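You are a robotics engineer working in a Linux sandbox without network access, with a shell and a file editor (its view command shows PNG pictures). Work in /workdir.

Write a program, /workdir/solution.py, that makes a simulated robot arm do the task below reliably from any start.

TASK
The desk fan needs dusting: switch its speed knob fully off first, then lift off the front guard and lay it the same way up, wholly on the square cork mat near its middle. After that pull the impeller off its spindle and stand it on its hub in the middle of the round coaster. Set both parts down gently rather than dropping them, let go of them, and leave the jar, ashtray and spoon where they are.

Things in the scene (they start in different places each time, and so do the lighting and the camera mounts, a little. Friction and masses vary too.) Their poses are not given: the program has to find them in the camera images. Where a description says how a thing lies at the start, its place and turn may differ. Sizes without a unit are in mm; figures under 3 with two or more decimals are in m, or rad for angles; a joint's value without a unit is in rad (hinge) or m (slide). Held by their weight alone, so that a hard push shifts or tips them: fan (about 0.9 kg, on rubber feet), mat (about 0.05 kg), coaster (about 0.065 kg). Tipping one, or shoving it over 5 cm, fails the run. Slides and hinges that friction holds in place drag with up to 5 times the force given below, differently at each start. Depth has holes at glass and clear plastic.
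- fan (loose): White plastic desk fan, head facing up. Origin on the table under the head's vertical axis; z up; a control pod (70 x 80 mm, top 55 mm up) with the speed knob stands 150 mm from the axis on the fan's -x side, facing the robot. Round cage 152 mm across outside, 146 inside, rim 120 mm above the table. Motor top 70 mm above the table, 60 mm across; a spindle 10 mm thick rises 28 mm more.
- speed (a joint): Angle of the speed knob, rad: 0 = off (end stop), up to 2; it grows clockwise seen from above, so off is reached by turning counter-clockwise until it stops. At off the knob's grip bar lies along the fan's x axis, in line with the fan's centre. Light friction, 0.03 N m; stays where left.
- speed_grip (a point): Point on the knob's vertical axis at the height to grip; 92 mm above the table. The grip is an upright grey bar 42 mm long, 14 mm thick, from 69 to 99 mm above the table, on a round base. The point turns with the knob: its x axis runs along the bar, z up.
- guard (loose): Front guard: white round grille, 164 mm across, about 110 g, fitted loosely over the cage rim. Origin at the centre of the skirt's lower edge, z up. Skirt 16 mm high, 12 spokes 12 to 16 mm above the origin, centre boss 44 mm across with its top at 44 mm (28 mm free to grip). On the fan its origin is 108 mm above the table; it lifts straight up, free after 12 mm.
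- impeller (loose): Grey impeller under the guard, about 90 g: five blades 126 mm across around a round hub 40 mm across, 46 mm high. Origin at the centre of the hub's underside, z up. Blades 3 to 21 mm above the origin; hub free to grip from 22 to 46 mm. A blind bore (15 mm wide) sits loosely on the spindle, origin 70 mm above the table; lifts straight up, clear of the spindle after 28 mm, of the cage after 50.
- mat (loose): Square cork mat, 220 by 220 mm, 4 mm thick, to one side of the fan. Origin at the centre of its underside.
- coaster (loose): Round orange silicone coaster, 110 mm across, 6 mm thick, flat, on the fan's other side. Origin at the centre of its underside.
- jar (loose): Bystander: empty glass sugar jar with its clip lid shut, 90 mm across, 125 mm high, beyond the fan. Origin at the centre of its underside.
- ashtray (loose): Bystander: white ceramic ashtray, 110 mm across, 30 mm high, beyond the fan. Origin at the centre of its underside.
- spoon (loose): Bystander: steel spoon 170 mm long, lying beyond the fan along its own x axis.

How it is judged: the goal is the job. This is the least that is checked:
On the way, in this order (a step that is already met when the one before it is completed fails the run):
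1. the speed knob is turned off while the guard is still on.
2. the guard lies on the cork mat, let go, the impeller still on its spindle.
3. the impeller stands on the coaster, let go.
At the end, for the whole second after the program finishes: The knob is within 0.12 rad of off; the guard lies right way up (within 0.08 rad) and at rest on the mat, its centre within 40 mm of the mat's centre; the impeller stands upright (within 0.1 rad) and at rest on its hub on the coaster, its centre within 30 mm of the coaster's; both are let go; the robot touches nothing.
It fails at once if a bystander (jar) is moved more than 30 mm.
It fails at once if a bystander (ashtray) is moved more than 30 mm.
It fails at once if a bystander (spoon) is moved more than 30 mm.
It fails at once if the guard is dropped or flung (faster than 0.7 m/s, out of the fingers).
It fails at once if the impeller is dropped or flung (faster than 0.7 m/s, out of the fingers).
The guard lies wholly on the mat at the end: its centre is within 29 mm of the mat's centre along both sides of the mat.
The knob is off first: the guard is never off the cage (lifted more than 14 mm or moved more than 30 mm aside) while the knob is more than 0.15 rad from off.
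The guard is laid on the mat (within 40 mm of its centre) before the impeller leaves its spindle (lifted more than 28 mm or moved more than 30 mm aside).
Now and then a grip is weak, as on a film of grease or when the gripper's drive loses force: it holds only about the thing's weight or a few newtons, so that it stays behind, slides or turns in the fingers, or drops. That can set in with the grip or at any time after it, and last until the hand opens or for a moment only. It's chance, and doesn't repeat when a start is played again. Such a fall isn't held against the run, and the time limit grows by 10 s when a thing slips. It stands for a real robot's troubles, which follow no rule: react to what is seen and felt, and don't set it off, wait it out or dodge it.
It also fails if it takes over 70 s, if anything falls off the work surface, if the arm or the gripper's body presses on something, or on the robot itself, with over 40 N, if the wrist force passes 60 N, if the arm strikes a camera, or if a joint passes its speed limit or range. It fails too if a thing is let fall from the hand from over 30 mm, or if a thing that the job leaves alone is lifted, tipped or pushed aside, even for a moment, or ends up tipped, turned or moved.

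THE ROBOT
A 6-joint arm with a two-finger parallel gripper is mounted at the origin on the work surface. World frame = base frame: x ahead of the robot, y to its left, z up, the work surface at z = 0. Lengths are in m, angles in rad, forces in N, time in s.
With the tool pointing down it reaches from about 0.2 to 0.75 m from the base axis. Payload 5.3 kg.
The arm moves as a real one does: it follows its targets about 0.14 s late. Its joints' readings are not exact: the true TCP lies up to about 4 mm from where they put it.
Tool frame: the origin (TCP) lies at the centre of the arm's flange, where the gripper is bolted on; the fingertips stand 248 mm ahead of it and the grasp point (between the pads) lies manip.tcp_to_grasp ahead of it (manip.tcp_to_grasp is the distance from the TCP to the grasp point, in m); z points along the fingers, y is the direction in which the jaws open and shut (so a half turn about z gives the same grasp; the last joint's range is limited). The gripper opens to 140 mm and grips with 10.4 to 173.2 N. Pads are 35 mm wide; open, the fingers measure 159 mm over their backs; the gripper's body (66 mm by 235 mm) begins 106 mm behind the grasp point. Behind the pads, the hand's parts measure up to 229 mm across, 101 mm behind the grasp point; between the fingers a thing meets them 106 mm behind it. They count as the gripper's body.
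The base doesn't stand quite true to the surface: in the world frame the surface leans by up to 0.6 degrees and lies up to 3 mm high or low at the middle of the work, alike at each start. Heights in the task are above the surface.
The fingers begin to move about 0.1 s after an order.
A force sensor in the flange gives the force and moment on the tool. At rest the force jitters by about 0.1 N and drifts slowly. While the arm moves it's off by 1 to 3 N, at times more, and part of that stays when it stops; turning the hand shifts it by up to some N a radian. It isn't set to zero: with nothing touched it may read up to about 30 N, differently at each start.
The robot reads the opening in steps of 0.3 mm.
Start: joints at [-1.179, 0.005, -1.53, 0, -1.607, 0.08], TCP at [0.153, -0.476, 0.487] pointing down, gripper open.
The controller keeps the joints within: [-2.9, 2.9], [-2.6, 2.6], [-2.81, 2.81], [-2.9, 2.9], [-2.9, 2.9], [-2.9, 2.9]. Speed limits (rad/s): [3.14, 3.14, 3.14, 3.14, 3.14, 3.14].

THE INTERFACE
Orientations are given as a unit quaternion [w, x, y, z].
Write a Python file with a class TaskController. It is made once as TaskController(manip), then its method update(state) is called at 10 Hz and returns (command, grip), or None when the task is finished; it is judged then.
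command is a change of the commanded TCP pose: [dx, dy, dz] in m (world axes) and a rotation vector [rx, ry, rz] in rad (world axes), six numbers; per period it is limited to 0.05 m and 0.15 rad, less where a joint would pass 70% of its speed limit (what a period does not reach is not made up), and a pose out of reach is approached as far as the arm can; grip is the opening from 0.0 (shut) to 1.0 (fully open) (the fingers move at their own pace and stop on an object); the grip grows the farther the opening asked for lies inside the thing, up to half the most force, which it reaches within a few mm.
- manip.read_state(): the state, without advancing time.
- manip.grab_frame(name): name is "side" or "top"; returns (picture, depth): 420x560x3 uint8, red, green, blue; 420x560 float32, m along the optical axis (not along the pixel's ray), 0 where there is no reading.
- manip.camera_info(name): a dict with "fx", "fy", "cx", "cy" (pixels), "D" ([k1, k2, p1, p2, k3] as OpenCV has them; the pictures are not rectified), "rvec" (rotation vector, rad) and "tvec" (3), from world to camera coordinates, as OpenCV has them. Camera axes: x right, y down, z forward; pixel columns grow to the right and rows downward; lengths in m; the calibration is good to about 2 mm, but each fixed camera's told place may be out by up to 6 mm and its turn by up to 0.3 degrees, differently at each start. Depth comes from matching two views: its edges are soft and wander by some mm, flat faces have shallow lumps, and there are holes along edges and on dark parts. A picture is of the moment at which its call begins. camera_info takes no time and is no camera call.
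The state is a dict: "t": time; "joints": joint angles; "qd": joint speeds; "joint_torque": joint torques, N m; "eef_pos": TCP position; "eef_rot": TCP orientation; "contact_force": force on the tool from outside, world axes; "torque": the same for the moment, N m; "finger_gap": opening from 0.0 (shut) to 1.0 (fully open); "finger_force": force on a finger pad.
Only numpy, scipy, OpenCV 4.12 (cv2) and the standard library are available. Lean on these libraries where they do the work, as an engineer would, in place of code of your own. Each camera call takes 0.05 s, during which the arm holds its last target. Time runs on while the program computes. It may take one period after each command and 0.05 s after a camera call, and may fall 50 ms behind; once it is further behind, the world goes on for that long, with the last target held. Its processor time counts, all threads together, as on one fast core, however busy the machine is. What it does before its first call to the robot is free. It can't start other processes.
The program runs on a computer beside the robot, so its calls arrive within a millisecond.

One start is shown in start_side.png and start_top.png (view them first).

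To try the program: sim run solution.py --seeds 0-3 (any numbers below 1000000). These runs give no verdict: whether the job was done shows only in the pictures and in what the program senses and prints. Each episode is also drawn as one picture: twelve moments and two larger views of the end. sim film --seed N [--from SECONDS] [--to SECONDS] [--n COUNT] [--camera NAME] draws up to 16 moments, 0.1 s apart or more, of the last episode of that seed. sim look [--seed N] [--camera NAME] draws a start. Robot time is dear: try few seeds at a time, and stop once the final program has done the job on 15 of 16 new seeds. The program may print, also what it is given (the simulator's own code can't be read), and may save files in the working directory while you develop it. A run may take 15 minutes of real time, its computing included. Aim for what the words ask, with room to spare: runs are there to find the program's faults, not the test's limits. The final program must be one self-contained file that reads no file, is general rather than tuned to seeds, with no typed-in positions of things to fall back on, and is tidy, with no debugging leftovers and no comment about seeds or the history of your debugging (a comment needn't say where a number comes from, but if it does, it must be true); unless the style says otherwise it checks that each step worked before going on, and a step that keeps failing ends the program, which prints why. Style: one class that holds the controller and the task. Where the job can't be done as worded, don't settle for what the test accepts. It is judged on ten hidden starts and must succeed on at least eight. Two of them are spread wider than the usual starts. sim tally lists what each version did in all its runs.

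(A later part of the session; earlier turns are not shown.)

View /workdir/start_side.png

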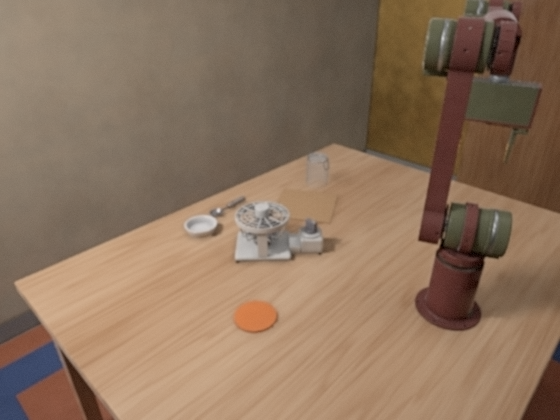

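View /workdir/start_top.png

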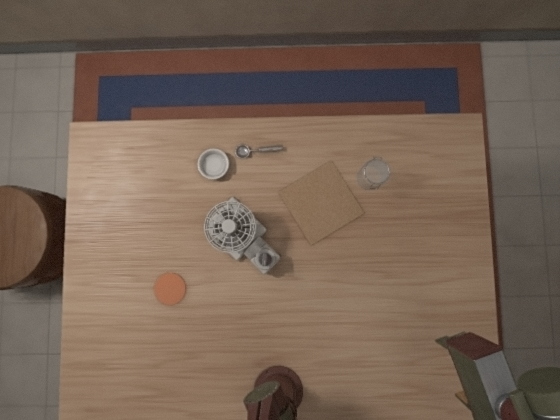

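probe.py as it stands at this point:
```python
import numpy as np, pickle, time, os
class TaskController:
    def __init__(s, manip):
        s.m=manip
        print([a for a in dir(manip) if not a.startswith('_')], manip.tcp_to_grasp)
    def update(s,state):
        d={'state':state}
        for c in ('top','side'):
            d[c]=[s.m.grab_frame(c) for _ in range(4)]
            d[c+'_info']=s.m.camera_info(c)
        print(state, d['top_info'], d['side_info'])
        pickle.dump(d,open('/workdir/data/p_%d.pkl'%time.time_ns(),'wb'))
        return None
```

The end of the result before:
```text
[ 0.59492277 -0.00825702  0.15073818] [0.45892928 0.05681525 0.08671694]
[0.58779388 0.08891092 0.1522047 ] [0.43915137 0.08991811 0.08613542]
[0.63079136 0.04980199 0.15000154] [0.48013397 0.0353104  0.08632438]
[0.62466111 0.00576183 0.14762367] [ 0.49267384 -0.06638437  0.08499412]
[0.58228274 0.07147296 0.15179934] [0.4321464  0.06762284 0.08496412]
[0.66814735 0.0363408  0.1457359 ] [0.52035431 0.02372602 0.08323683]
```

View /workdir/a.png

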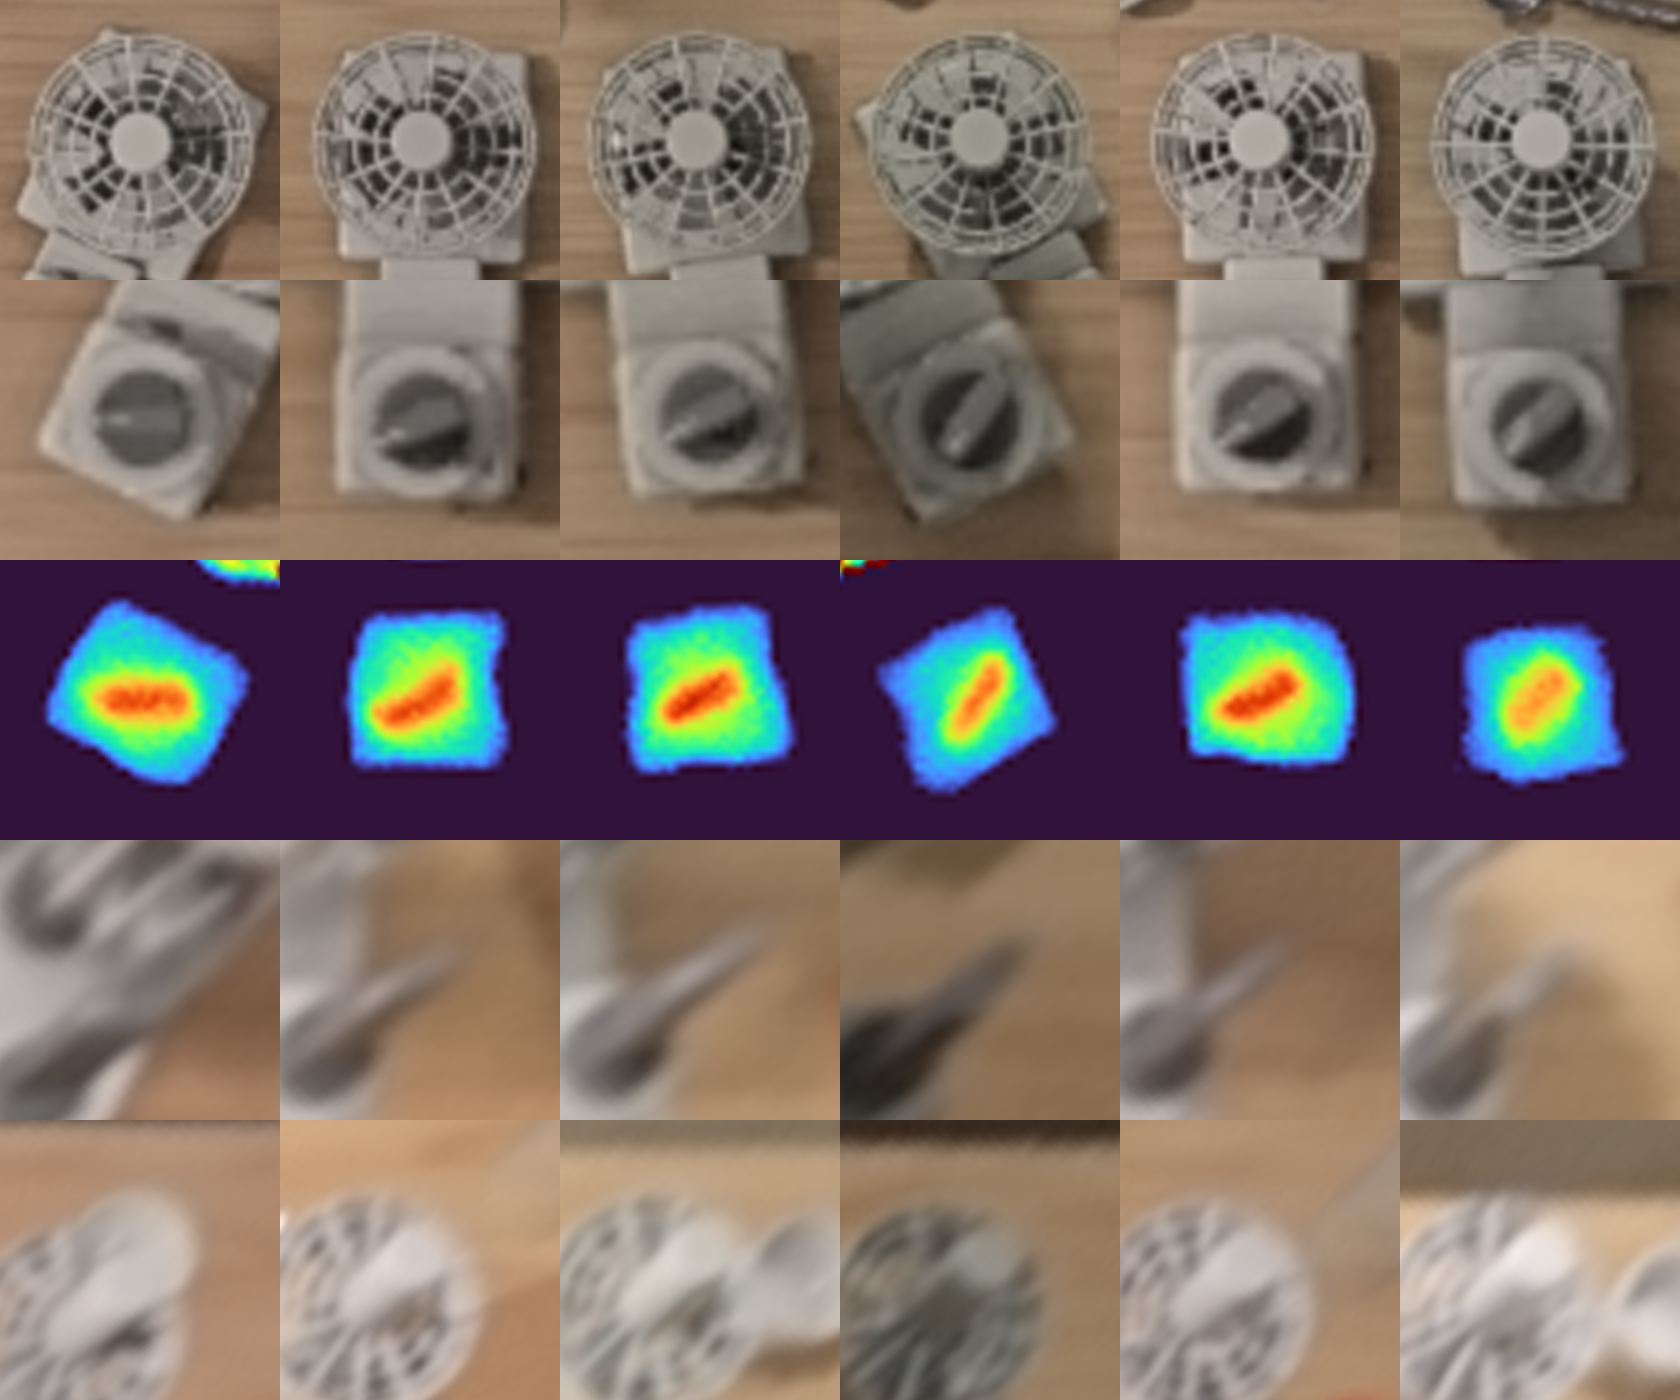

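```bash
cd /workdir; sed -i '/print/d' probe.py; sim run probe.py --seeds 6-15 | grep -c ran
cat > per.py <<'E'
import numpy as np, cv2
from scipy import ndimage
class Per:
    def setup(self, info):
        self.cam=info
        self.K=np.array([[info['fx'],0,info['cx']],[0,info['fy'],info['cy']],[0,0,1]])
        self.cam_rot=cv2.Rodrigues(np.asarray(info['rvec'],float))[0]
        self.cam_pos=-self.cam_rot.T@np.asarray(info['tvec'],float)
        px=np.stack(np.meshgrid(np.arange(560.),np.arange(420.)),-1)
        n=cv2.undistortPoints(px.reshape(-1,1,2),self.K,np.asarray(info['D'],float)).reshape(420,560,2)
        self.rays=np.dstack([n,np.ones((420,560))])@self.cam_rot
        self.plane=None
    def ingest(self,frames):
        self.picture=np.mean([f[0] for f in frames],0,dtype=np.float32)
        d=np.array([f[1] for f in frames]); cnt=(d>0).sum(0)
        depth=np.where(cnt>0,d.sum(0)/np.maximum(cnt,1),np.nan)
        c=self.cam_pos+self.rays*depth[...,None]
        if self.plane is None:
            p=c[::3,::3].reshape(-1,3)
            p=p[(np.abs(p[:,2])<.025)&(np.hypot(p[:,0],p[:,1])<.85)&(p[:,0]>.15)]
            A=np.c_[p[:,:2],np.ones(len(p))]; keep=np.ones(len(p),bool)
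            for tol in (.01,.005,.004):
                self.plane=np.linalg.lstsq(A[keep],p[keep,2],rcond=None)[0]
                keep=np.abs(A@self.plane-p[:,2])<tol
        c[...,2]-=c[...,:2]@self.plane[:2]+self.plane[2]
        self.cloud=c
    def plan_view(self,img,centre,height,half,res):
        g=np.arange(-round(half/res),round(half/res)+1)*res
        xy=np.stack(np.meshgrid(centre[0]+g,centre[1]+g,indexing='ij'),-1)
        P=np.dstack([xy,xy@self.plane[:2]+self.plane[2]+height])
        q=(P-self.cam_pos)@self.cam_rot.T
        n=q[...,:2]/q[...,2:]; r2=(n**2).sum(-1,keepdims=True)
        uv=n*(1+self.cam['D'][0]*r2)*[self.K[0,0],self.K[1,1]]+self.K[:2,2]
        return cv2.remap(img.astype(np.float32),uv.astype(np.float32),None,cv2.INTER_LINEAR,borderMode=cv2.BORDER_REPLICATE),xy
E
cat > v3.py <<'E'
from per import *; import pickle,glob
rows=[]
for f in sorted(glob.glob('data/p_*')):
    d=pickle.load(open(f,'rb')); p=Per(); p.setup(d['top_info']); p.ingest(d['top']); print(p.plane.round(4))
    im,_=p.plan_view(p.picture,(.5,0),0.004,.62,.003)
    im=im[60:-60][::-1,::-1]
    L=np.log(cv2.GaussianBlur(im,(0,0),1)+5)
    a=L[...,0]-L[...,1]; b=L[...,1]-L[...,2]
    ch=np.dstack([(a-np.median(a))*1200+128,(b-np.median(b))*1200+128,(b-np.median(b))*1200+128])
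    rows.append(np.hstack([im[...,::-1],np.clip(ch,0,255)]))
cv2.imwrite('a.png',np.hstack([np.vstack(rows[:4]),np.vstack(rows[4:8])]))
cv2.imwrite('b.png',np.hstack([np.vstack(rows[8:12]),np.vstack(rows[12:16])]))
E
python3 v3.py
```

View /workdir/a.png

View /workdir/b.png

```text
10
[-0.0023 -0.003   0.0023]
[ 0.0016 -0.0035  0.0031]
[-0.0014 -0.0069  0.0046]
[-0.0024  0.0014 -0.0018]
[-0.004  -0.0038  0.0067]
[-0.0009 -0.0039 -0.005 ]
[-0.0018 -0.0037  0.007 ]
[-0.0006 -0.0087  0.0076]
[ 0.0016 -0.0044  0.0069]
[-0.0011 -0.0048 -0.0018]
[-0.0026  0.0002  0.0122]
[-0.0048 -0.0047  0.0052]
[ 0.0009 -0.0013  0.0002]
[ 0.0018 -0.0043  0.0099]
[-0.0046 -0.0014  0.0028]
[-0.0025 -0.005   0.0075]
[ WARN:0@0.951] global loadsave.cpp:1063 imwrite_ Unsupported depth image for selected encoder is fallbacked to CV_8U.
```

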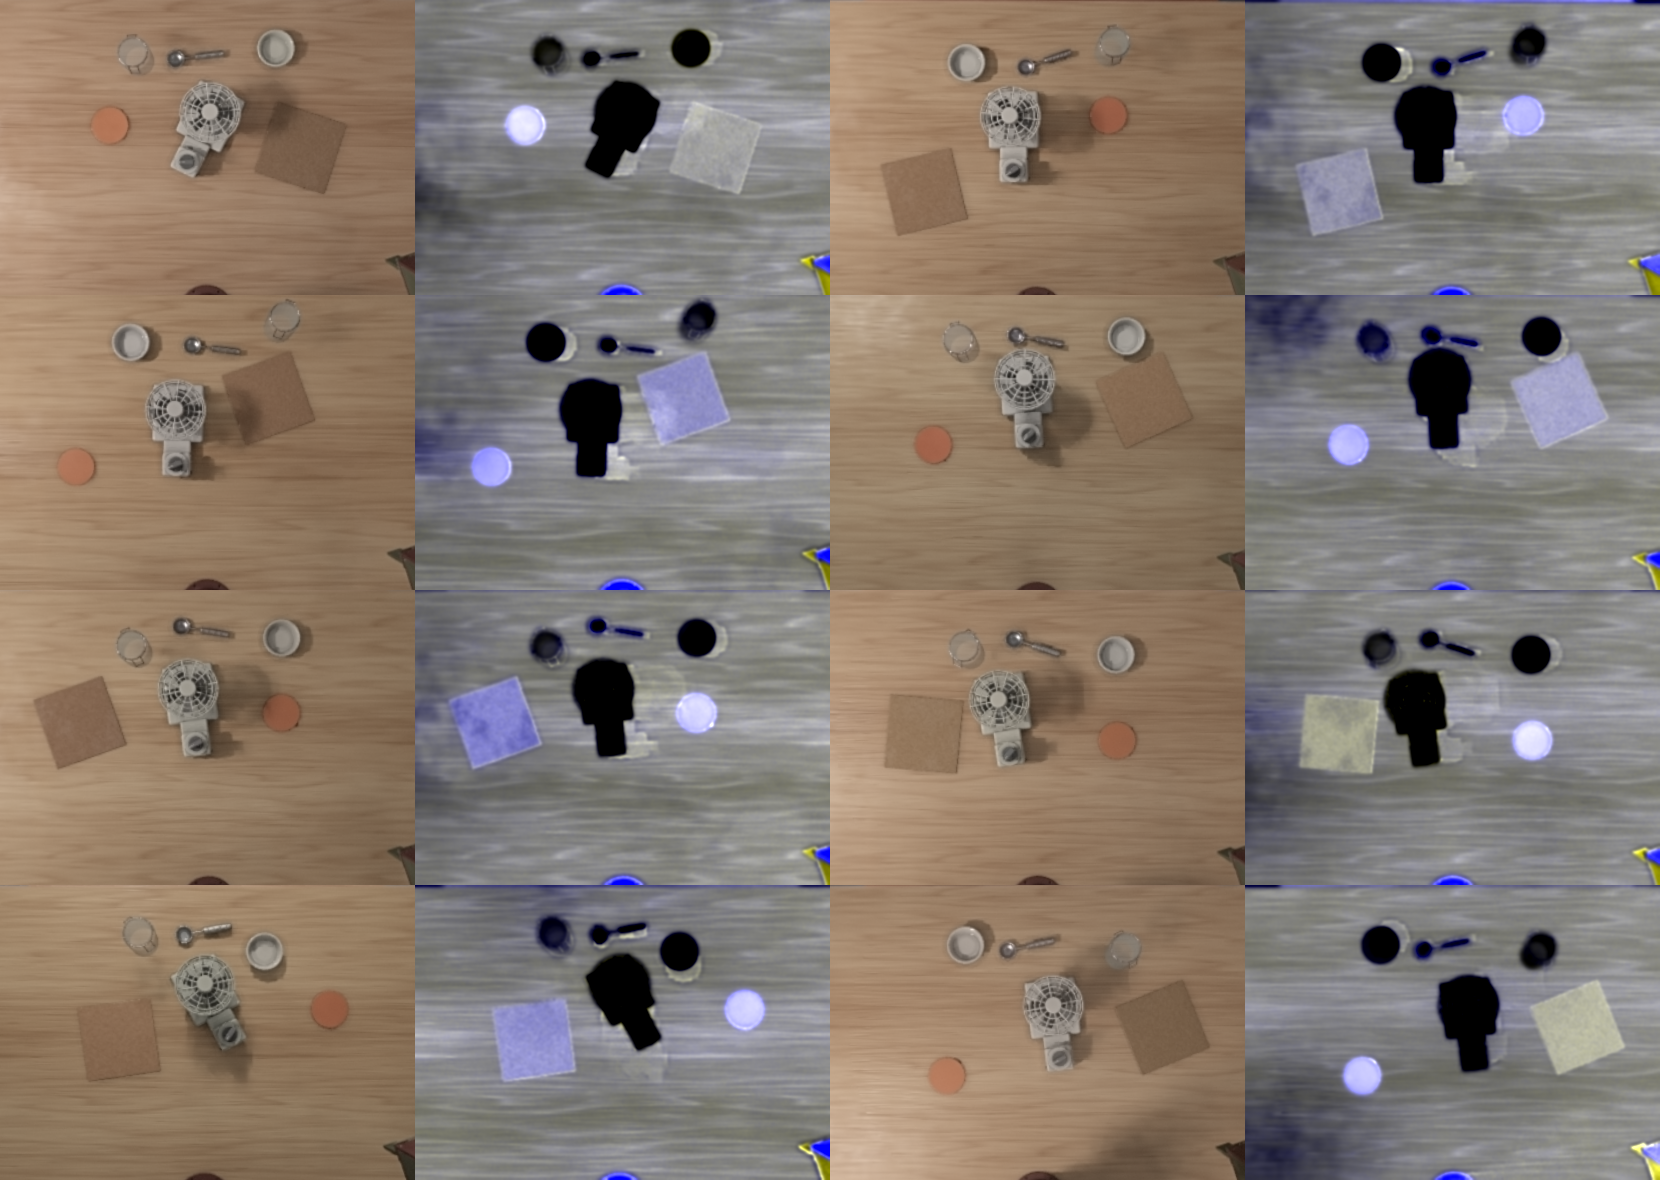

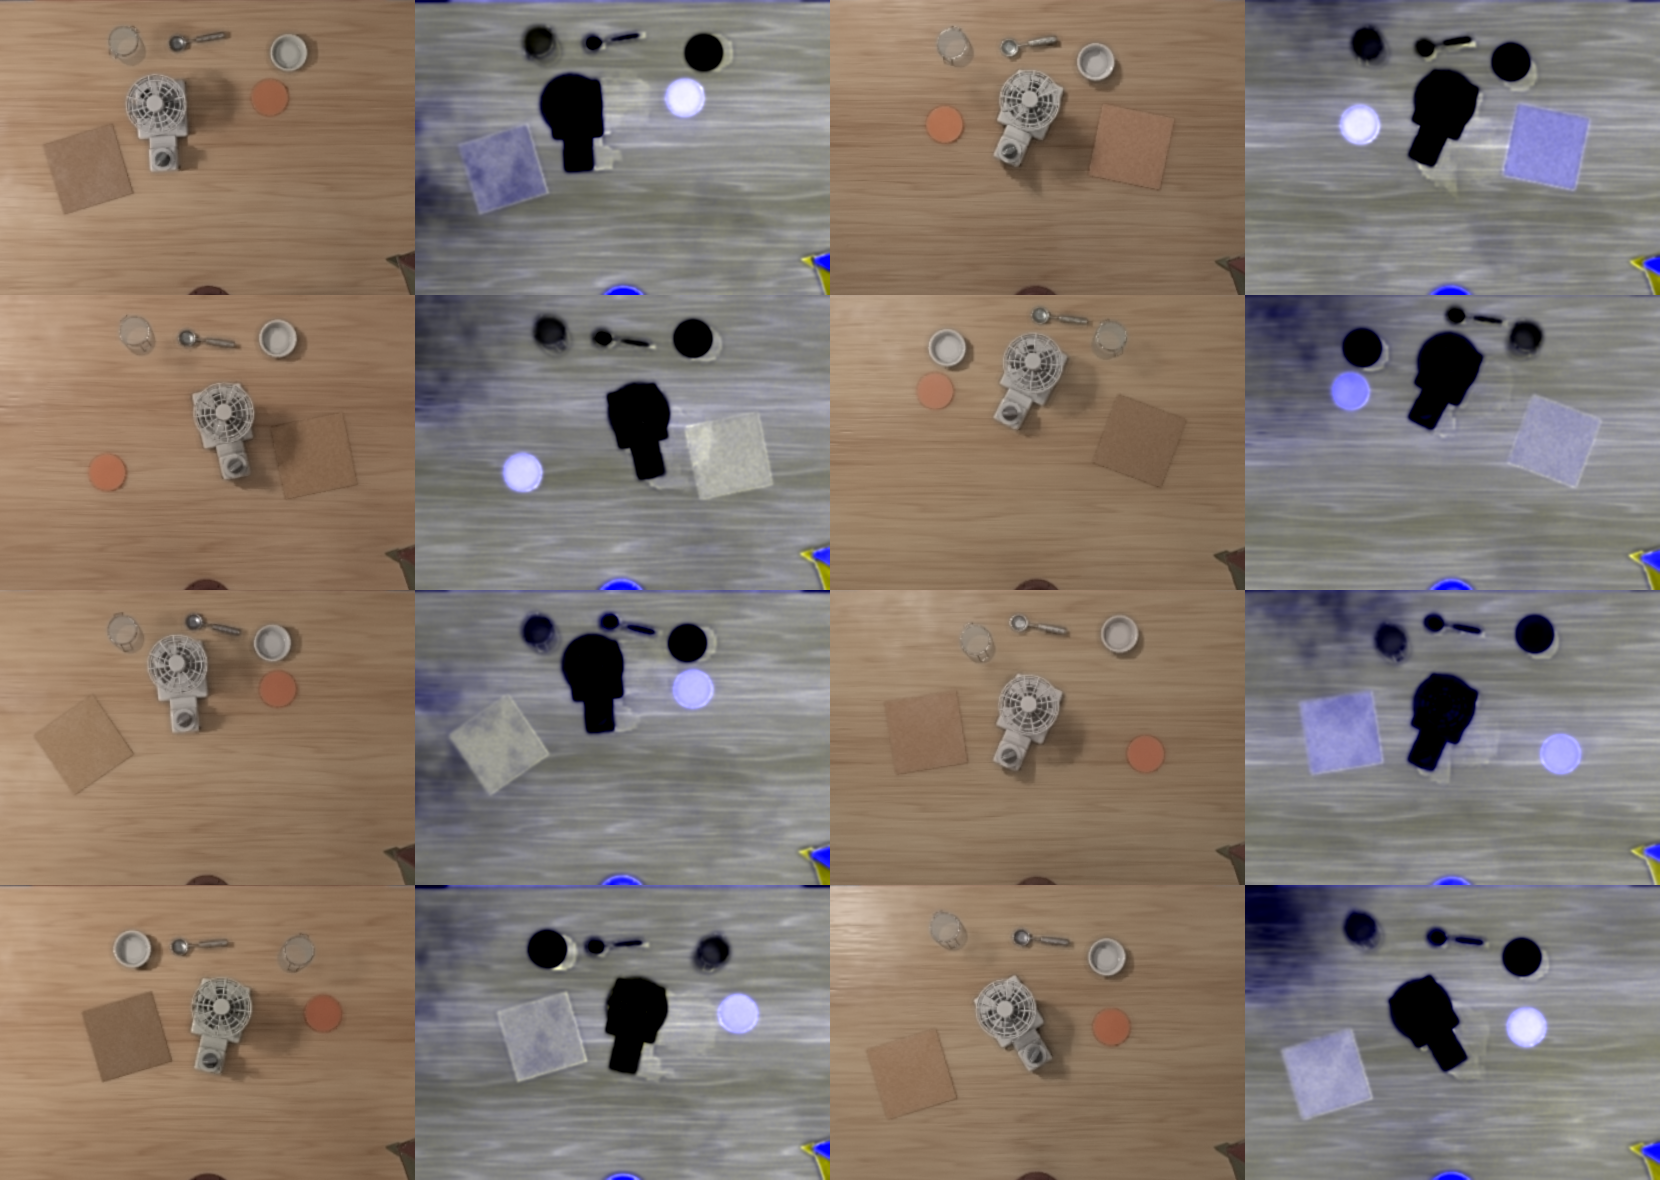

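```bash
cd /workdir; cat >> per.py <<'E'
    @staticmethod
    def slopes(img,floor):
        g=np.dstack([cv2.Sobel(img,cv2.CV_32F,0,1),cv2.Sobel(img,cv2.CV_32F,1,0)])/8
        return g/np.sqrt((g**2).sum(-1,keepdims=True)+floor**2)
    @staticmethod
    def outline_score(g,pts,normals):
        n=int(np.abs(pts).max())+2
        k=np.zeros((2*n+1,2*n+1,2),np.float32)
        lo=np.floor(pts).astype(int); fr=pts-lo
        for c in ((0,0),(0,1),(1,0),(1,1)):
            w=np.prod(np.where(c,fr,1-fr),1)
            np.add.at(k,tuple((lo+c+n).T),-normals*w[:,None]/len(pts))
        return sum(cv2.filter2D(g[...,i],-1,k[...,i],borderType=cv2.BORDER_CONSTANT) for i in (0,1))
    def find_disc(self,img,near,height,radius,reach,res=.001,floor=8.):
        v,xy=self.plan_view(img,near,height,radius+reach+4*res,res)
        v=cv2.GaussianBlur(v,(0,0),max(.001/res,.6))
        a=np.linspace(0,2*np.pi,120,endpoint=False); n=np.c_[np.cos(a),np.sin(a)]
        s=self.outline_score(self.slopes(v,floor*res),n*radius/res,n)
        s[np.linalg.norm(xy-near,axis=-1)>reach]=-1
        i=np.unravel_index(s.argmax(),s.shape)
        return xy[i],s[i]
    def find_mat(self,red,fan):
        res=.004
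        v,xy=self.plan_view(red,fan,.004,.66,res)
        g=self.slopes(cv2.GaussianBlur(v,(0,0),.7),3*res)
        h,_=self.plan_view(self.cloud[...,2],fan,.004,.66,res)
        flat=cv2.blur((np.abs(np.nan_to_num(h,nan=1))<.015).astype(np.float32),(35,35))>.8
        t=np.linspace(-.1,.1,50); best=(-1,None,None)
        for ang in np.arange(0,np.pi/2,np.pi/90):
            n=np.repeat([[np.cos(ang+k*np.pi/2),np.sin(ang+k*np.pi/2)] for k in range(4)],len(t),0)
            pts=.11*n+np.tile(t,4)[:,None]*n[:,::-1]*[-1,1]
            s=self.outline_score(g,pts/res,n)*flat
            i=np.unravel_index(s.argmax(),s.shape)
            if s[i]>best[0]: best=(s[i],xy[i],ang)
        s[np.linalg.norm(xy-best[1],axis=-1)<.15]=0
        return best,s.max()
    def survey(self):
        c=self.cloud; h=c[...,2]
        L=np.log(self.picture+5); grey=L.mean(-1); red=L[...,0]-L[...,2]; orange=L[...,0]-L[...,1]
        top=cv2.blur((np.abs(h-.150)<.014).astype(np.float32),(9,9))
        arm=cv2.dilate((h>.19).astype(np.uint8),np.ones((25,25)))>0
        top[arm]=0
        i=np.unravel_index(cv2.GaussianBlur(top,(0,0),2).argmax(),top.shape)
        boss,sb=self.find_disc(grey,c[i][:2],.152,.022,.015)
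        r=np.linalg.norm(c[...,:2]-boss,axis=-1)
        m=(abs(r-.15)<.03)&(h>.075)&(h<.11)&(c[...,0]<boss[0])
        k0=np.median(c[m][:,:2],0)
        knob,sk=self.find_disc(-grey,k0,.069,.022,.012)
        m=(np.linalg.norm(c[...,:2]-knob,axis=-1)<.03)&(h>.08)
        w,v=np.linalg.eigh(np.cov(c[m][:,:2].T,aweights=h[m]-.08))
        yaw=np.arctan2(*(boss-knob)[::-1]); bar=np.arctan2(v[1,1],v[0,1])
        speed=(yaw-bar+.57)%np.pi-.57
        mat,m2=self.find_mat(red,boss)
        o=np.where(np.abs(np.nan_to_num(h,nan=1))<.02,orange,0)
        co,sc=self.find_disc(o,boss,.006,.055,.6,.004,10.)
        return dict(boss=boss,sb=sb,knob=knob,sk=sk,dk=knob-k0,d=np.linalg.norm(boss-knob),yaw=yaw,speed=speed,mat=mat[1],sm=mat[0],m2=m2,co=co,sc=sc)
E
cat > v4.py <<'E'
from per import *; import pickle,glob,time
np.set_printoptions(precision=3,suppress=True)
for f in sorted(glob.glob('data/p_*')):
    d=pickle.load(open(f,'rb')); t=time.process_time(); p=Per(); p.setup(d['top_info']); p.ingest(d['top']); r=p.survey()
    print(' '.join(f'{k}={np.round(v,3)!s}' for k,v in r.items()),round(time.process_time()-t,2))
E
python3 v4.py
cat > exp.py <<'E'
exec(open('/workdir/per.py').read())
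from scipy.spatial.transform import Rotation as Rot
cv2.setNumThreads(1)
np.set_printoptions(precision=2,suppress=True,linewidth=200)
def down(y): return Rot.from_euler('z',y)*Rot.from_euler('x',np.pi)
class TaskController(Per):
    def __init__(s,m):
        s.m=m; s.g=s.run(); s.gap=.14; s.log=False
    def update(s,st):
        s.st=st; s.R=Rot.from_quat(st['eef_rot'],scalar_first=True); s.tip=st['eef_pos']+s.R.apply([0,0,.248])
        if s.log: print('%.2f'%st['t'],s.tip*1e3,(s.p-s.tip)*1e3,'yaw %.3f'%s.R.as_euler('xyz')[2],s.R.inv().apply(st['contact_force']-s.f0),s.R.inv().apply(st['torque']-s.t0),'gap %.1f/%.1f ff %.1f'%(st['finger_gap']*140,s.gap*1e3,st['finger_force']))
        return next(s.g,None)
    def step(s,p,R):
        d=(p-R.apply([0,0,.248]))-(s.p-s.Rc.apply([0,0,.248])); r=(R*s.Rc.inv()).as_rotvec(); s.p=np.array(p); s.Rc=R
        return np.r_[d,r],s.gap/.14
    def move(s,p,R,T,lin=False):
        p0,R0=s.p,s.Rc; r=(R*R0.inv()).as_rotvec(); n=int(T*10)
        for i in range(1,n+1):
            u=i/n if lin else .5-.5*np.cos(np.pi*i/n)
            yield s.step(p0+u*(np.array(p)-p0),Rot.from_rotvec(u*r)*R0)
    def wait(s,n):
        for _ in range(n): yield s.step(s.p,s.Rc)
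    def tare(s): s.f0=s.st['contact_force'].copy(); s.t0=s.st['torque'].copy()
    def run(s):
        s.p=s.tip; s.Rc=s.R
        s.setup(s.m.camera_info('top')); s.ingest([s.m.grab_frame('top') for _ in range(4)]); r=s.survey(); print(r)
        k=r['knob']; y=r['yaw']-r['speed']; s.gap=0.0
        yield from s.move([*k,.16],down(y),2.5)
        s.tare(); s.log=True
        yield from s.move([*k,.112],down(y),.8); yield from s.wait(5); s.tare()
        while abs(s.st['contact_force'][2]-s.f0[2])<2 and s.p[2]>.085: yield s.step(s.p-[0,0,.001],s.Rc)
        yield from s.wait(4); z=s.tip[2]; s.gap=.04
        yield from s.move([*k,z+.01],down(y),.4); yield from s.wait(5)
        yield from s.move([*k,z-.018],down(y),.8); yield from s.wait(4); s.tare()
        while s.gap>.012:
            s.gap-=.0015; yield from s.wait(1)
        yield from s.wait(5)
        yield from s.move(s.p,down(r['yaw']-.15),2); yield from s.wait(3)
        yield from s.move(s.p,down(r['yaw']+.08),1.6,True); yield from s.wait(3)
        s.gap=.04; yield from s.wait(6); s.log=False
        yield from s.move([*k,.2],s.Rc,1)
E
sim run exp.py --seeds 1
```

```text
boss=[ 0.593 -0.008] sb=0.964 knob=[0.459 0.057] sk=0.978 dk=[0. 0.] d=0.149 yaw=-0.452 speed=1.13 mat=[ 0.501 -0.28 ] sm=0.588 m2=0.503 co=[0.569 0.288] sc=0.651 0.77
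boss=[0.587 0.087] sb=0.956 knob=[0.436 0.091] sk=0.959 dk=[-0.002  0.002] d=0.152 yaw=-0.029 speed=1.017 mat=[ 0.631 -0.185] sm=0.788 m2=0.493 co=[0.427 0.391] sc=0.695 0.67
boss=[0.63  0.052] sb=0.949 knob=[0.481 0.033] sk=0.955 dk=[-0.002 -0.002] d=0.15 yaw=0.122 speed=1.207 mat=[0.546 0.38 ] sm=0.864 m2=0.462 co=[ 0.574 -0.224] sc=0.722 0.65
boss=[0.625 0.006] sb=0.934 knob=[ 0.493 -0.062] sk=0.892 dk=[0.    0.004] d=0.149 yaw=0.475 speed=1.022 mat=[0.477 0.262] sm=0.717 m2=0.471 co=[ 0.565 -0.366] sc=0.799 0.67
boss=[0.581 0.071] sb=0.948 knob=[0.431 0.069] sk=0.968 dk=[-0.001  0.001] d=0.149 yaw=0.014 speed=1.116 mat=[0.365 0.339] sm=0.859 m2=0.493 co=[ 0.593 -0.217] sc=0.732 0.67
boss=[0.668 0.035] sb=0.949 knob=[0.518 0.025] sk=0.981 dk=[-0.002  0.001] d=0.15 yaw=0.071 speed=0.757 mat=[ 0.62  -0.317] sm=0.708 m2=0.462 co=[0.492 0.307] sc=0.823 0.64
boss=[0.601 0.102] sb=0.961 knob=[0.454 0.079] sk=0.945 dk=[0.001 0.002] d=0.149 yaw=0.16 speed=0.861 mat=[0.513 0.338] sm=0.756 m2=0.513 co=[ 0.493 -0.242] sc=0.704 0.68
boss=[ 0.574 -0.044] sb=0.942 knob=[ 0.426 -0.064] sk=0.976 dk=[-0.001  0.   ] d=0.149 yaw=0.137 speed=1.26 mat=[ 0.518 -0.376] sm=0.818 m2=0.421 co=[0.374 0.268] sc=0.725 0.66
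boss=[0.613 0.138] sb=0.951 knob=[0.464 0.127] sk=0.974 dk=[0.003 0.   ] d=0.149 yaw=0.071 speed=1.011 mat=[0.437 0.358] sm=0.597 m2=0.461 co=[ 0.649 -0.19 ] sc=0.737 0.68
boss=[ 0.578 -0.044] sb=0.944 knob=[ 0.432 -0.079] sk=0.972 dk=[-0.002  0.001] d=0.151 yaw=0.238 speed=0.906 mat=[ 0.458 -0.324] sm=0.508 m2=0.409 co=[0.41  0.296] sc=0.758 0.65
boss=[0.697 0.079] sb=0.955 knob=[0.55  0.065] sk=0.969 dk=[-0.003  0.001] d=0.148 yaw=0.092 speed=1.13 mat=[0.481 0.371] sm=0.71 m2=0.479 co=[ 0.645 -0.213] sc=0.75 0.64
boss=[ 0.566 -0.039] sb=0.954 knob=[ 0.418 -0.008] sk=0.979 dk=[0.002 0.   ] d=0.151 yaw=-0.206 speed=1.25 mat=[0.486 0.241] sm=0.844 m2=0.45 co=[ 0.554 -0.347] sc=0.789 0.69
boss=[0.627 0.021] sb=0.917 knob=[0.488 0.081] sk=0.976 dk=[-0.001  0.   ] d=0.151 yaw=-0.41 speed=0.623 mat=[ 0.491 -0.287] sm=0.597 m2=0.504 co=[0.563 0.273] sc=0.698 0.69
boss=[0.714 0.011] sb=0.93 knob=[0.583 0.078] sk=0.961 dk=[ 0.    -0.003] d=0.148 yaw=-0.474 speed=1.014 mat=[ 0.502 -0.309] sm=0.547 m2=0.452 co=[0.654 0.303] sc=0.661 0.67
boss=[0.585 0.023] sb=0.935 knob=[0.446 0.082] sk=0.973 dk=[-0.003 -0.003] d=0.151 yaw=-0.402 speed=0.938 mat=[0.513 0.331] sm=0.728 m2=0.534 co=[ 0.449 -0.325] sc=0.74 0.61
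boss=[0.563 0.085] sb=0.955 knob=[0.436 0.008] sk=0.924 dk=[-0.002  0.002] d=0.148 yaw=0.543 speed=1.121 mat=[0.375 0.373] sm=0.815 m2=0.484 co=[ 0.515 -0.223] sc=0.816 0.64
seed 1: stopped at 8.07 s: the force at the wrist passed 60 N (8.07 s, 0.58 s of it while the program computed)
  peaks (forces smoothed over 0.04 s; joint_speed as a share of its limit): {'wrist_N': 61.47, 'joint_speed': 0.25}
  printed:
    {'boss': array([0.63, 0.01]), 'sb': np.float32(0.93398213), 'knob': array([ 0.49, -0.06]), 'sk': np.float32(0.89197135), 'dk': array([0., 0.]), 'd': np.float64(0.14891524816779578), 'yaw': np.float64(0.4749784193849348), 'speed': np.float64(1.0224565265553833), 'mat': array([0.48, 0.26]), 'sm': np.float32(0.71736073), 'm2': np.float32(0.47094938), 'co': array([ 0.57, -0.37]), 'sc': np.float32(0.7994459)}
    3.38 [491.42 -63.2  160.6 ] [ 1.38  0.88 -2.43] yaw -0.549 [-0.09  0.89 -0.35] [-0.04 -0.01  0.01] gap 0.3/0.0 ff 0.0
    3.48 [492.95 -62.47 159.24] [-0.14  0.15 -6.27] yaw -0.548 [-0.56  0.92 -0.21] [-0.12 -0.06  0.01] gap 0.3/0.0 ff 0.0
    3.58 [496.08 -62.49 157.58] [ -3.28   0.17 -12.4 ] yaw -0.548 [ 0.24  0.76 -1.4 ] [-0.06  0.05 -0.01] gap 0.3/0.0 ff 0.0
    3.68 [496.13 -62.49 150.64] [ -3.32   0.17 -14.64] yaw -0.548 [-0.24  1.05 -0.34] [-0.11 -0.02 -0.  ] gap 0.3/0.0 ff 0.0
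    3.78 [494.96 -62.42 140.89] [ -2.16   0.1  -14.08] yaw -0.548 [-0.33  0.56 -0.6 ] [-0.11 -0.03 -0.01] gap 0.3/0.0 ff 0.0
    3.88 [494.03 -62.35 131.04] [ -1.23   0.03 -12.01] yaw -0.548 [-0.14  1.21 -0.19] [-0.12 -0.03  0.  ] gap 0.3/0.0 ff 0.0
    3.98 [493.44 -62.3  122.55] [-0.63 -0.02 -8.72] yaw -0.548 [-0.71  0.98  0.18] [-0.11 -0.03  0.01] gap 0.3/0.0 ff 0.0
    4.08 [493.11 -62.25 116.51] [-0.3  -0.07 -4.51] yaw -0.548 [-0.33  0.97  0.34] [-0.1  -0.03 -0.01] gap 0.3/0.0 ff 0.0
    4.18 [493.   -62.23 113.53] [-0.2  -0.09 -1.53] yaw -0.548 [-0.12  1.12  0.06] [-0.1  -0.02  0.  ] gap 0.3/0.0 ff 0.0
    4.28 [493.07 -62.22 112.73] [-0.27 -0.1  -0.73] yaw -0.548 [-0.31  1.04  0.01] [-0.1  -0.02  0.01] gap 0.3/0.0 ff 0.0
    4.38 [493.13 -62.21 112.61] [-0.33 -0.11 -0.61] yaw -0.548 [-0.21  0.93 -0.36] [-0.1  -0.02 -0.  ] gap 0.3/0.0 ff 0.0
    4.48 [493.11 -62.21 112.56] [-0.31 -0.11 -0.56] yaw -0.548 [-0.38  1.12 -0.43] [-0.1  -0.02  0.01] gap 0.3/0.0 ff 0.0
    4.58 [493.08 -62.21 112.53] [-0.28 -0.11 -0.53] yaw -0.548 [-0.34  1.01 -0.53] [-0.1  -0.02 -0.  ] gap 0.3/0.0 ff 0.0
    4.68 [492.97 -62.2  112.43] [-0.16 -0.12 -1.43] yaw -0.548 [ 0.1  -0.23  0.17] [-0.    0.01  0.  ] gap 0.3/0.0 ff 0.0
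    4.78 [493.09 -62.21 111.91] [-0.28 -0.11 -1.91] yaw -0.548 [ 0.2  -0.17  0.28] [0.01 0.02 0.01] gap 0.3/0.0 ff 0.0
    4.88 [493.11 -62.66 110.9 ] [-0.31  0.34 -1.9 ] yaw -0.547 [0.3  0.35 0.12] [-0.03  0.02  0.  ] gap 0.3/0.0 ff 0.0
    4.98 [493.   -62.76 109.76] [-0.2   0.44 -1.76] yaw -0.547 [ 0.16  0.75 -0.19] [-0.  0. -0.] gap 0.3/0.0 ff 0.0
    5.08 [492.98 -62.76 108.72] [-0.17  0.44 -1.72] yaw -0.547 [-0.2  -0.12 -0.08] [-0.   -0.    0.01] gap 0.3/0.0 ff 0.0
    5.18 [492.96 -62.76 107.73] [-0.16  0.44 -1.73] yaw -0.547 [-0.01 -0.13 -0.49] [-0.01  0.01 -0.  ] gap 0.3/0.0 ff 0.0
    5.28 [492.97 -62.76 106.76] [-0.17  0.44 -1.76] yaw -0.547 [-0.07 -0.11  0.1 ] [-0.    0.01 -0.  ] gap 0.3/0.0 ff 0.0
    5.38 [492.98 -62.76 105.78] [-0.18  0.44 -1.78] yaw -0.547 [ 0.02  0.07 -0.25] [-0.    0.01  0.  ] gap 0.3/0.0 ff 0.0
    5.48 [492.98 -62.76 104.79] [-0.18  0.43 -1.79] yaw -0.547 [-0.09 -0.13 -0.04] [-0.    0.01  0.  ] gap 0.3/0.0 ff 0.0
    5.58 [492.98 -62.76 103.8 ] [-0.18  0.44 -1.8 ] yaw -0.547 [-0.06  0.03 -0.24] [-0.    0.01  0.01] gap 0.3/0.0 ff 0.0
    5.68 [492.98 -62.76 102.8 ] [-0.18  0.44 -1.8 ] yaw -0.547 [-0.03  0.12  0.03] [-0.    0.01  0.  ] gap 0.3/0.0 ff 0.0
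    5.78 [492.98 -62.76 101.81] [-0.18  0.43 -1.81] yaw -0.547 [0.21 0.09 0.07] [-0.    0.01  0.  ] gap 0.3/0.0 ff 0.0
    5.88 [492.98 -62.76 100.81] [-0.18  0.44 -1.81] yaw -0.547 [-0.09  0.17  0.07] [-0.    0.    0.01] gap 0.3/0.0 ff 0.0
    5.98 [492.98 -62.75  99.8 ] [-0.18  0.43 -1.8 ] yaw -0.547 [-0.35  0.57 -0.06] [-0.    0.01  0.01] gap 0.3/0.0 ff 0.0
    6.08 [493.   -62.76  99.28] [-0.19  0.44 -2.28] yaw -0.547 [-2.25  0.63 -9.56] [-0.18 -0.69  0.02] gap 0.3/0.0 ff 4.7
    6.18 [493.04 -62.77  99.19] [-0.24  0.45 -2.19] yaw -0.547 [ -4.4    1.26 -15.83] [-0.37 -1.23  0.03] gap 0.3/0.0 ff 7.9
    6.28 [493.07 -62.77  99.17] [-0.26  0.45 -2.17] yaw -0.547 [ -5.14   1.41 -16.8 ] [-0.44 -1.41  0.03] gap 0.3/0.0 ff 8.5
    6.38 [493.07 -62.77  99.17] [-0.26  0.45 -2.17] yaw -0.547 [ -5.38   1.48 -17.18] [-0.46 -1.43  0.04] gap 0.3/0.0 ff 8.6
    6.48 [493.07 -62.77  99.17] [-0.27  0.45 -2.17] yaw -0.547 [ -5.23   1.41 -17.37] [-0.46 -1.45  0.03] gap 0.3/0.0 ff 8.7
    6.58 [493.08 -62.77  99.17] [-0.27  0.45 -0.39] yaw -0.547 [ -5.29   1.67 -17.41] [-0.46 -1.46  0.03] gap 0.3/40.0 ff 8.7
    6.68 [494.04 -62.21  99.22] [-1.23 -0.11  3.87] yaw -0.546 [  0.46 -10.07 -13.67] [ 2.5   0.15 -0.05] gap 18.9/40.0 ff 6.8
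    6.78 [494.19 -62.14  99.36] [-1.38 -0.18  8.03] yaw -0.546 [-0.38 -4.65 -6.05] [ 1.09 -0.07 -0.02] gap 36.9/40.0 ff 3.0
    6.88 [491.92 -62.1  100.4 ] [ 0.88 -0.22  8.77] yaw -0.546 [-0.5  -0.33  0.82] [ 0.   -0.08 -0.  ] gap 39.5/40.0 ff 0.0
    6.98 [491.31 -62.09 102.91] [ 1.5  -0.23  6.26] yaw -0.546 [0.29 0.05 0.2 ] [-0.    0.01 -0.  ] gap 39.9/40.0 ff 0.0
    7.08 [491.67 -62.11 104.63] [ 1.13 -0.21  4.54] yaw -0.546 [ 0.73 -0.08  0.5 ] [ 0.03  0.06 -0.  ] gap 39.9/40.0 ff 0.0
    7.18 [492.15 -62.13 106.3 ] [ 0.66 -0.2   2.87] yaw -0.546 [-0.17  0.37  0.63] [ 0.01  0.   -0.  ] gap 39.9/40.0 ff 0.0
    7.28 [492.6  -62.14 107.72] [ 0.2  -0.18  1.45] yaw -0.546 [0.37 0.3  0.41] [0.01 0.   0.  ] gap 39.9/40.0 ff 0.0
    7.38 [492.88 -62.16 108.66] [-0.07 -0.16  0.51] yaw -0.546 [0.02 0.3  0.11] [-0.  0.  0.] gap 39.9/40.0 ff 0.0
    7.48 [493.01 -62.17 109.13] [-0.2  -0.15 -1.03] yaw -0.546 [-0.22  0.24  0.29] [-0.01 -0.01  0.01] gap 39.9/40.0 ff 0.0
    7.58 [493.02 -62.16 109.18] [-0.22 -0.16 -4.11] yaw -0.546 [-0.01  0.43  0.2 ] [-0.    0.    0.01] gap 39.9/40.0 ff 0.0
    7.68 [493.02 -62.17 109.18] [-0.22 -0.15 -8.65] yaw -0.546 [0.03 0.4  0.18] [-0.    0.    0.01] gap 39.9/40.0 ff 0.0
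    7.78 [494.59 -62.23 107.11] [ -1.79  -0.09 -11.94] yaw -0.546 [ 0.51  0.5  -0.63] [0.01 0.03 0.01] gap 39.9/40.0 ff 0.0
    7.88 [494.96 -62.25 102.59] [ -2.16  -0.07 -12.78] yaw -0.546 [ 0.2   0.13 -0.3 ] [-0.01 -0.01  0.01] gap 39.9/40.0 ff 0.0
    7.98 [495.01 -62.38  98.25] [ -2.21   0.06 -12.98] yaw -0.546 [ -6.9    3.9  -44.31] [-2.03 -1.82  0.17] gap 39.9/40.0 ff 22.0
seed 1 drawn, picture: /workdir/pics/film_17_1.png
1 run
```

View /workdir/pics/film_17_1.png

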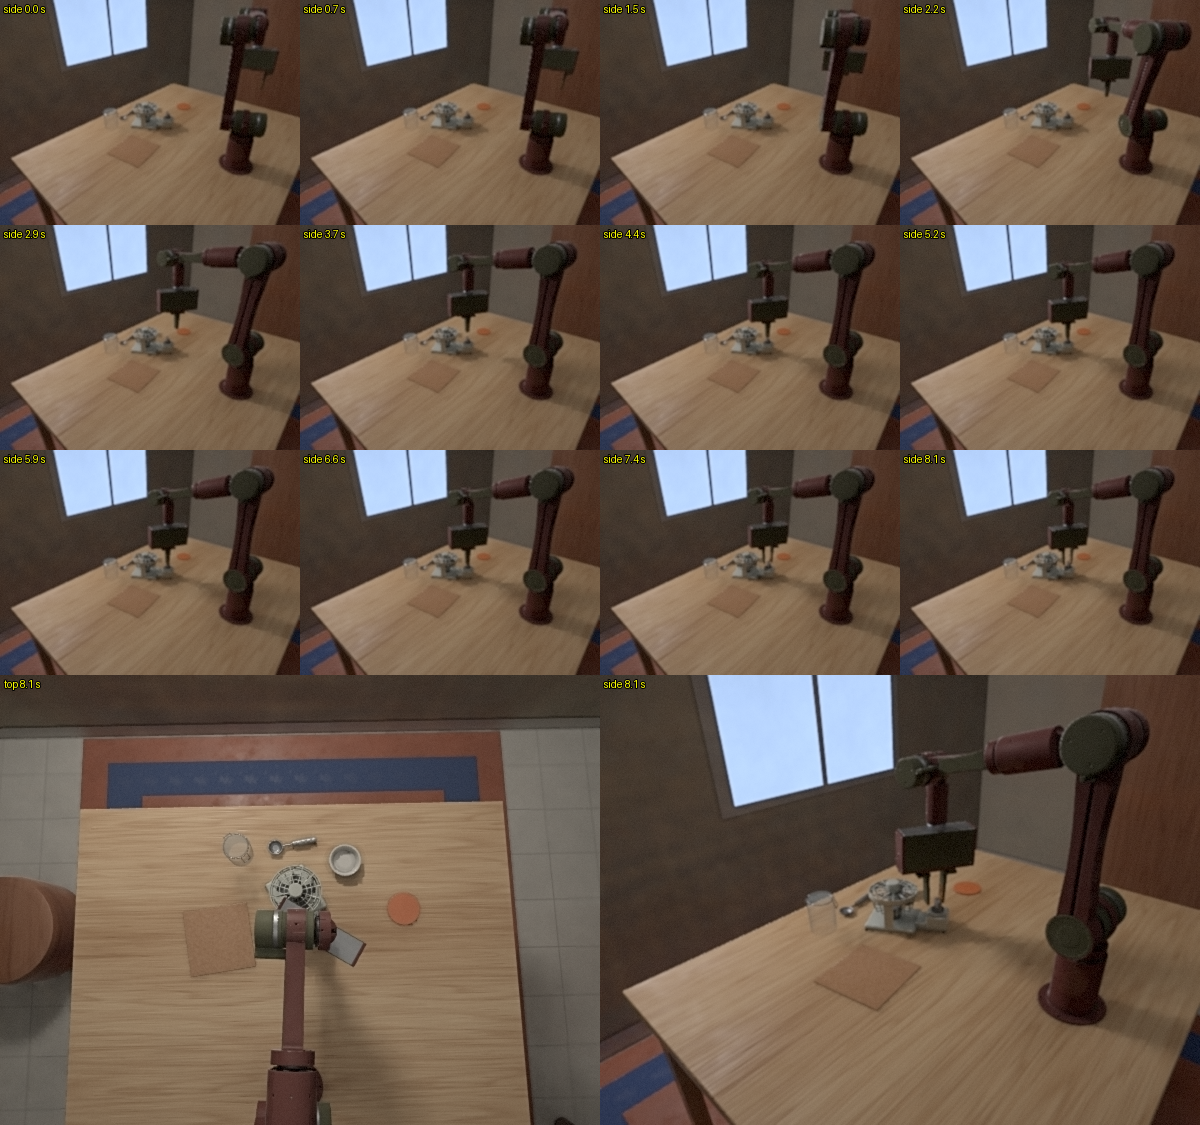

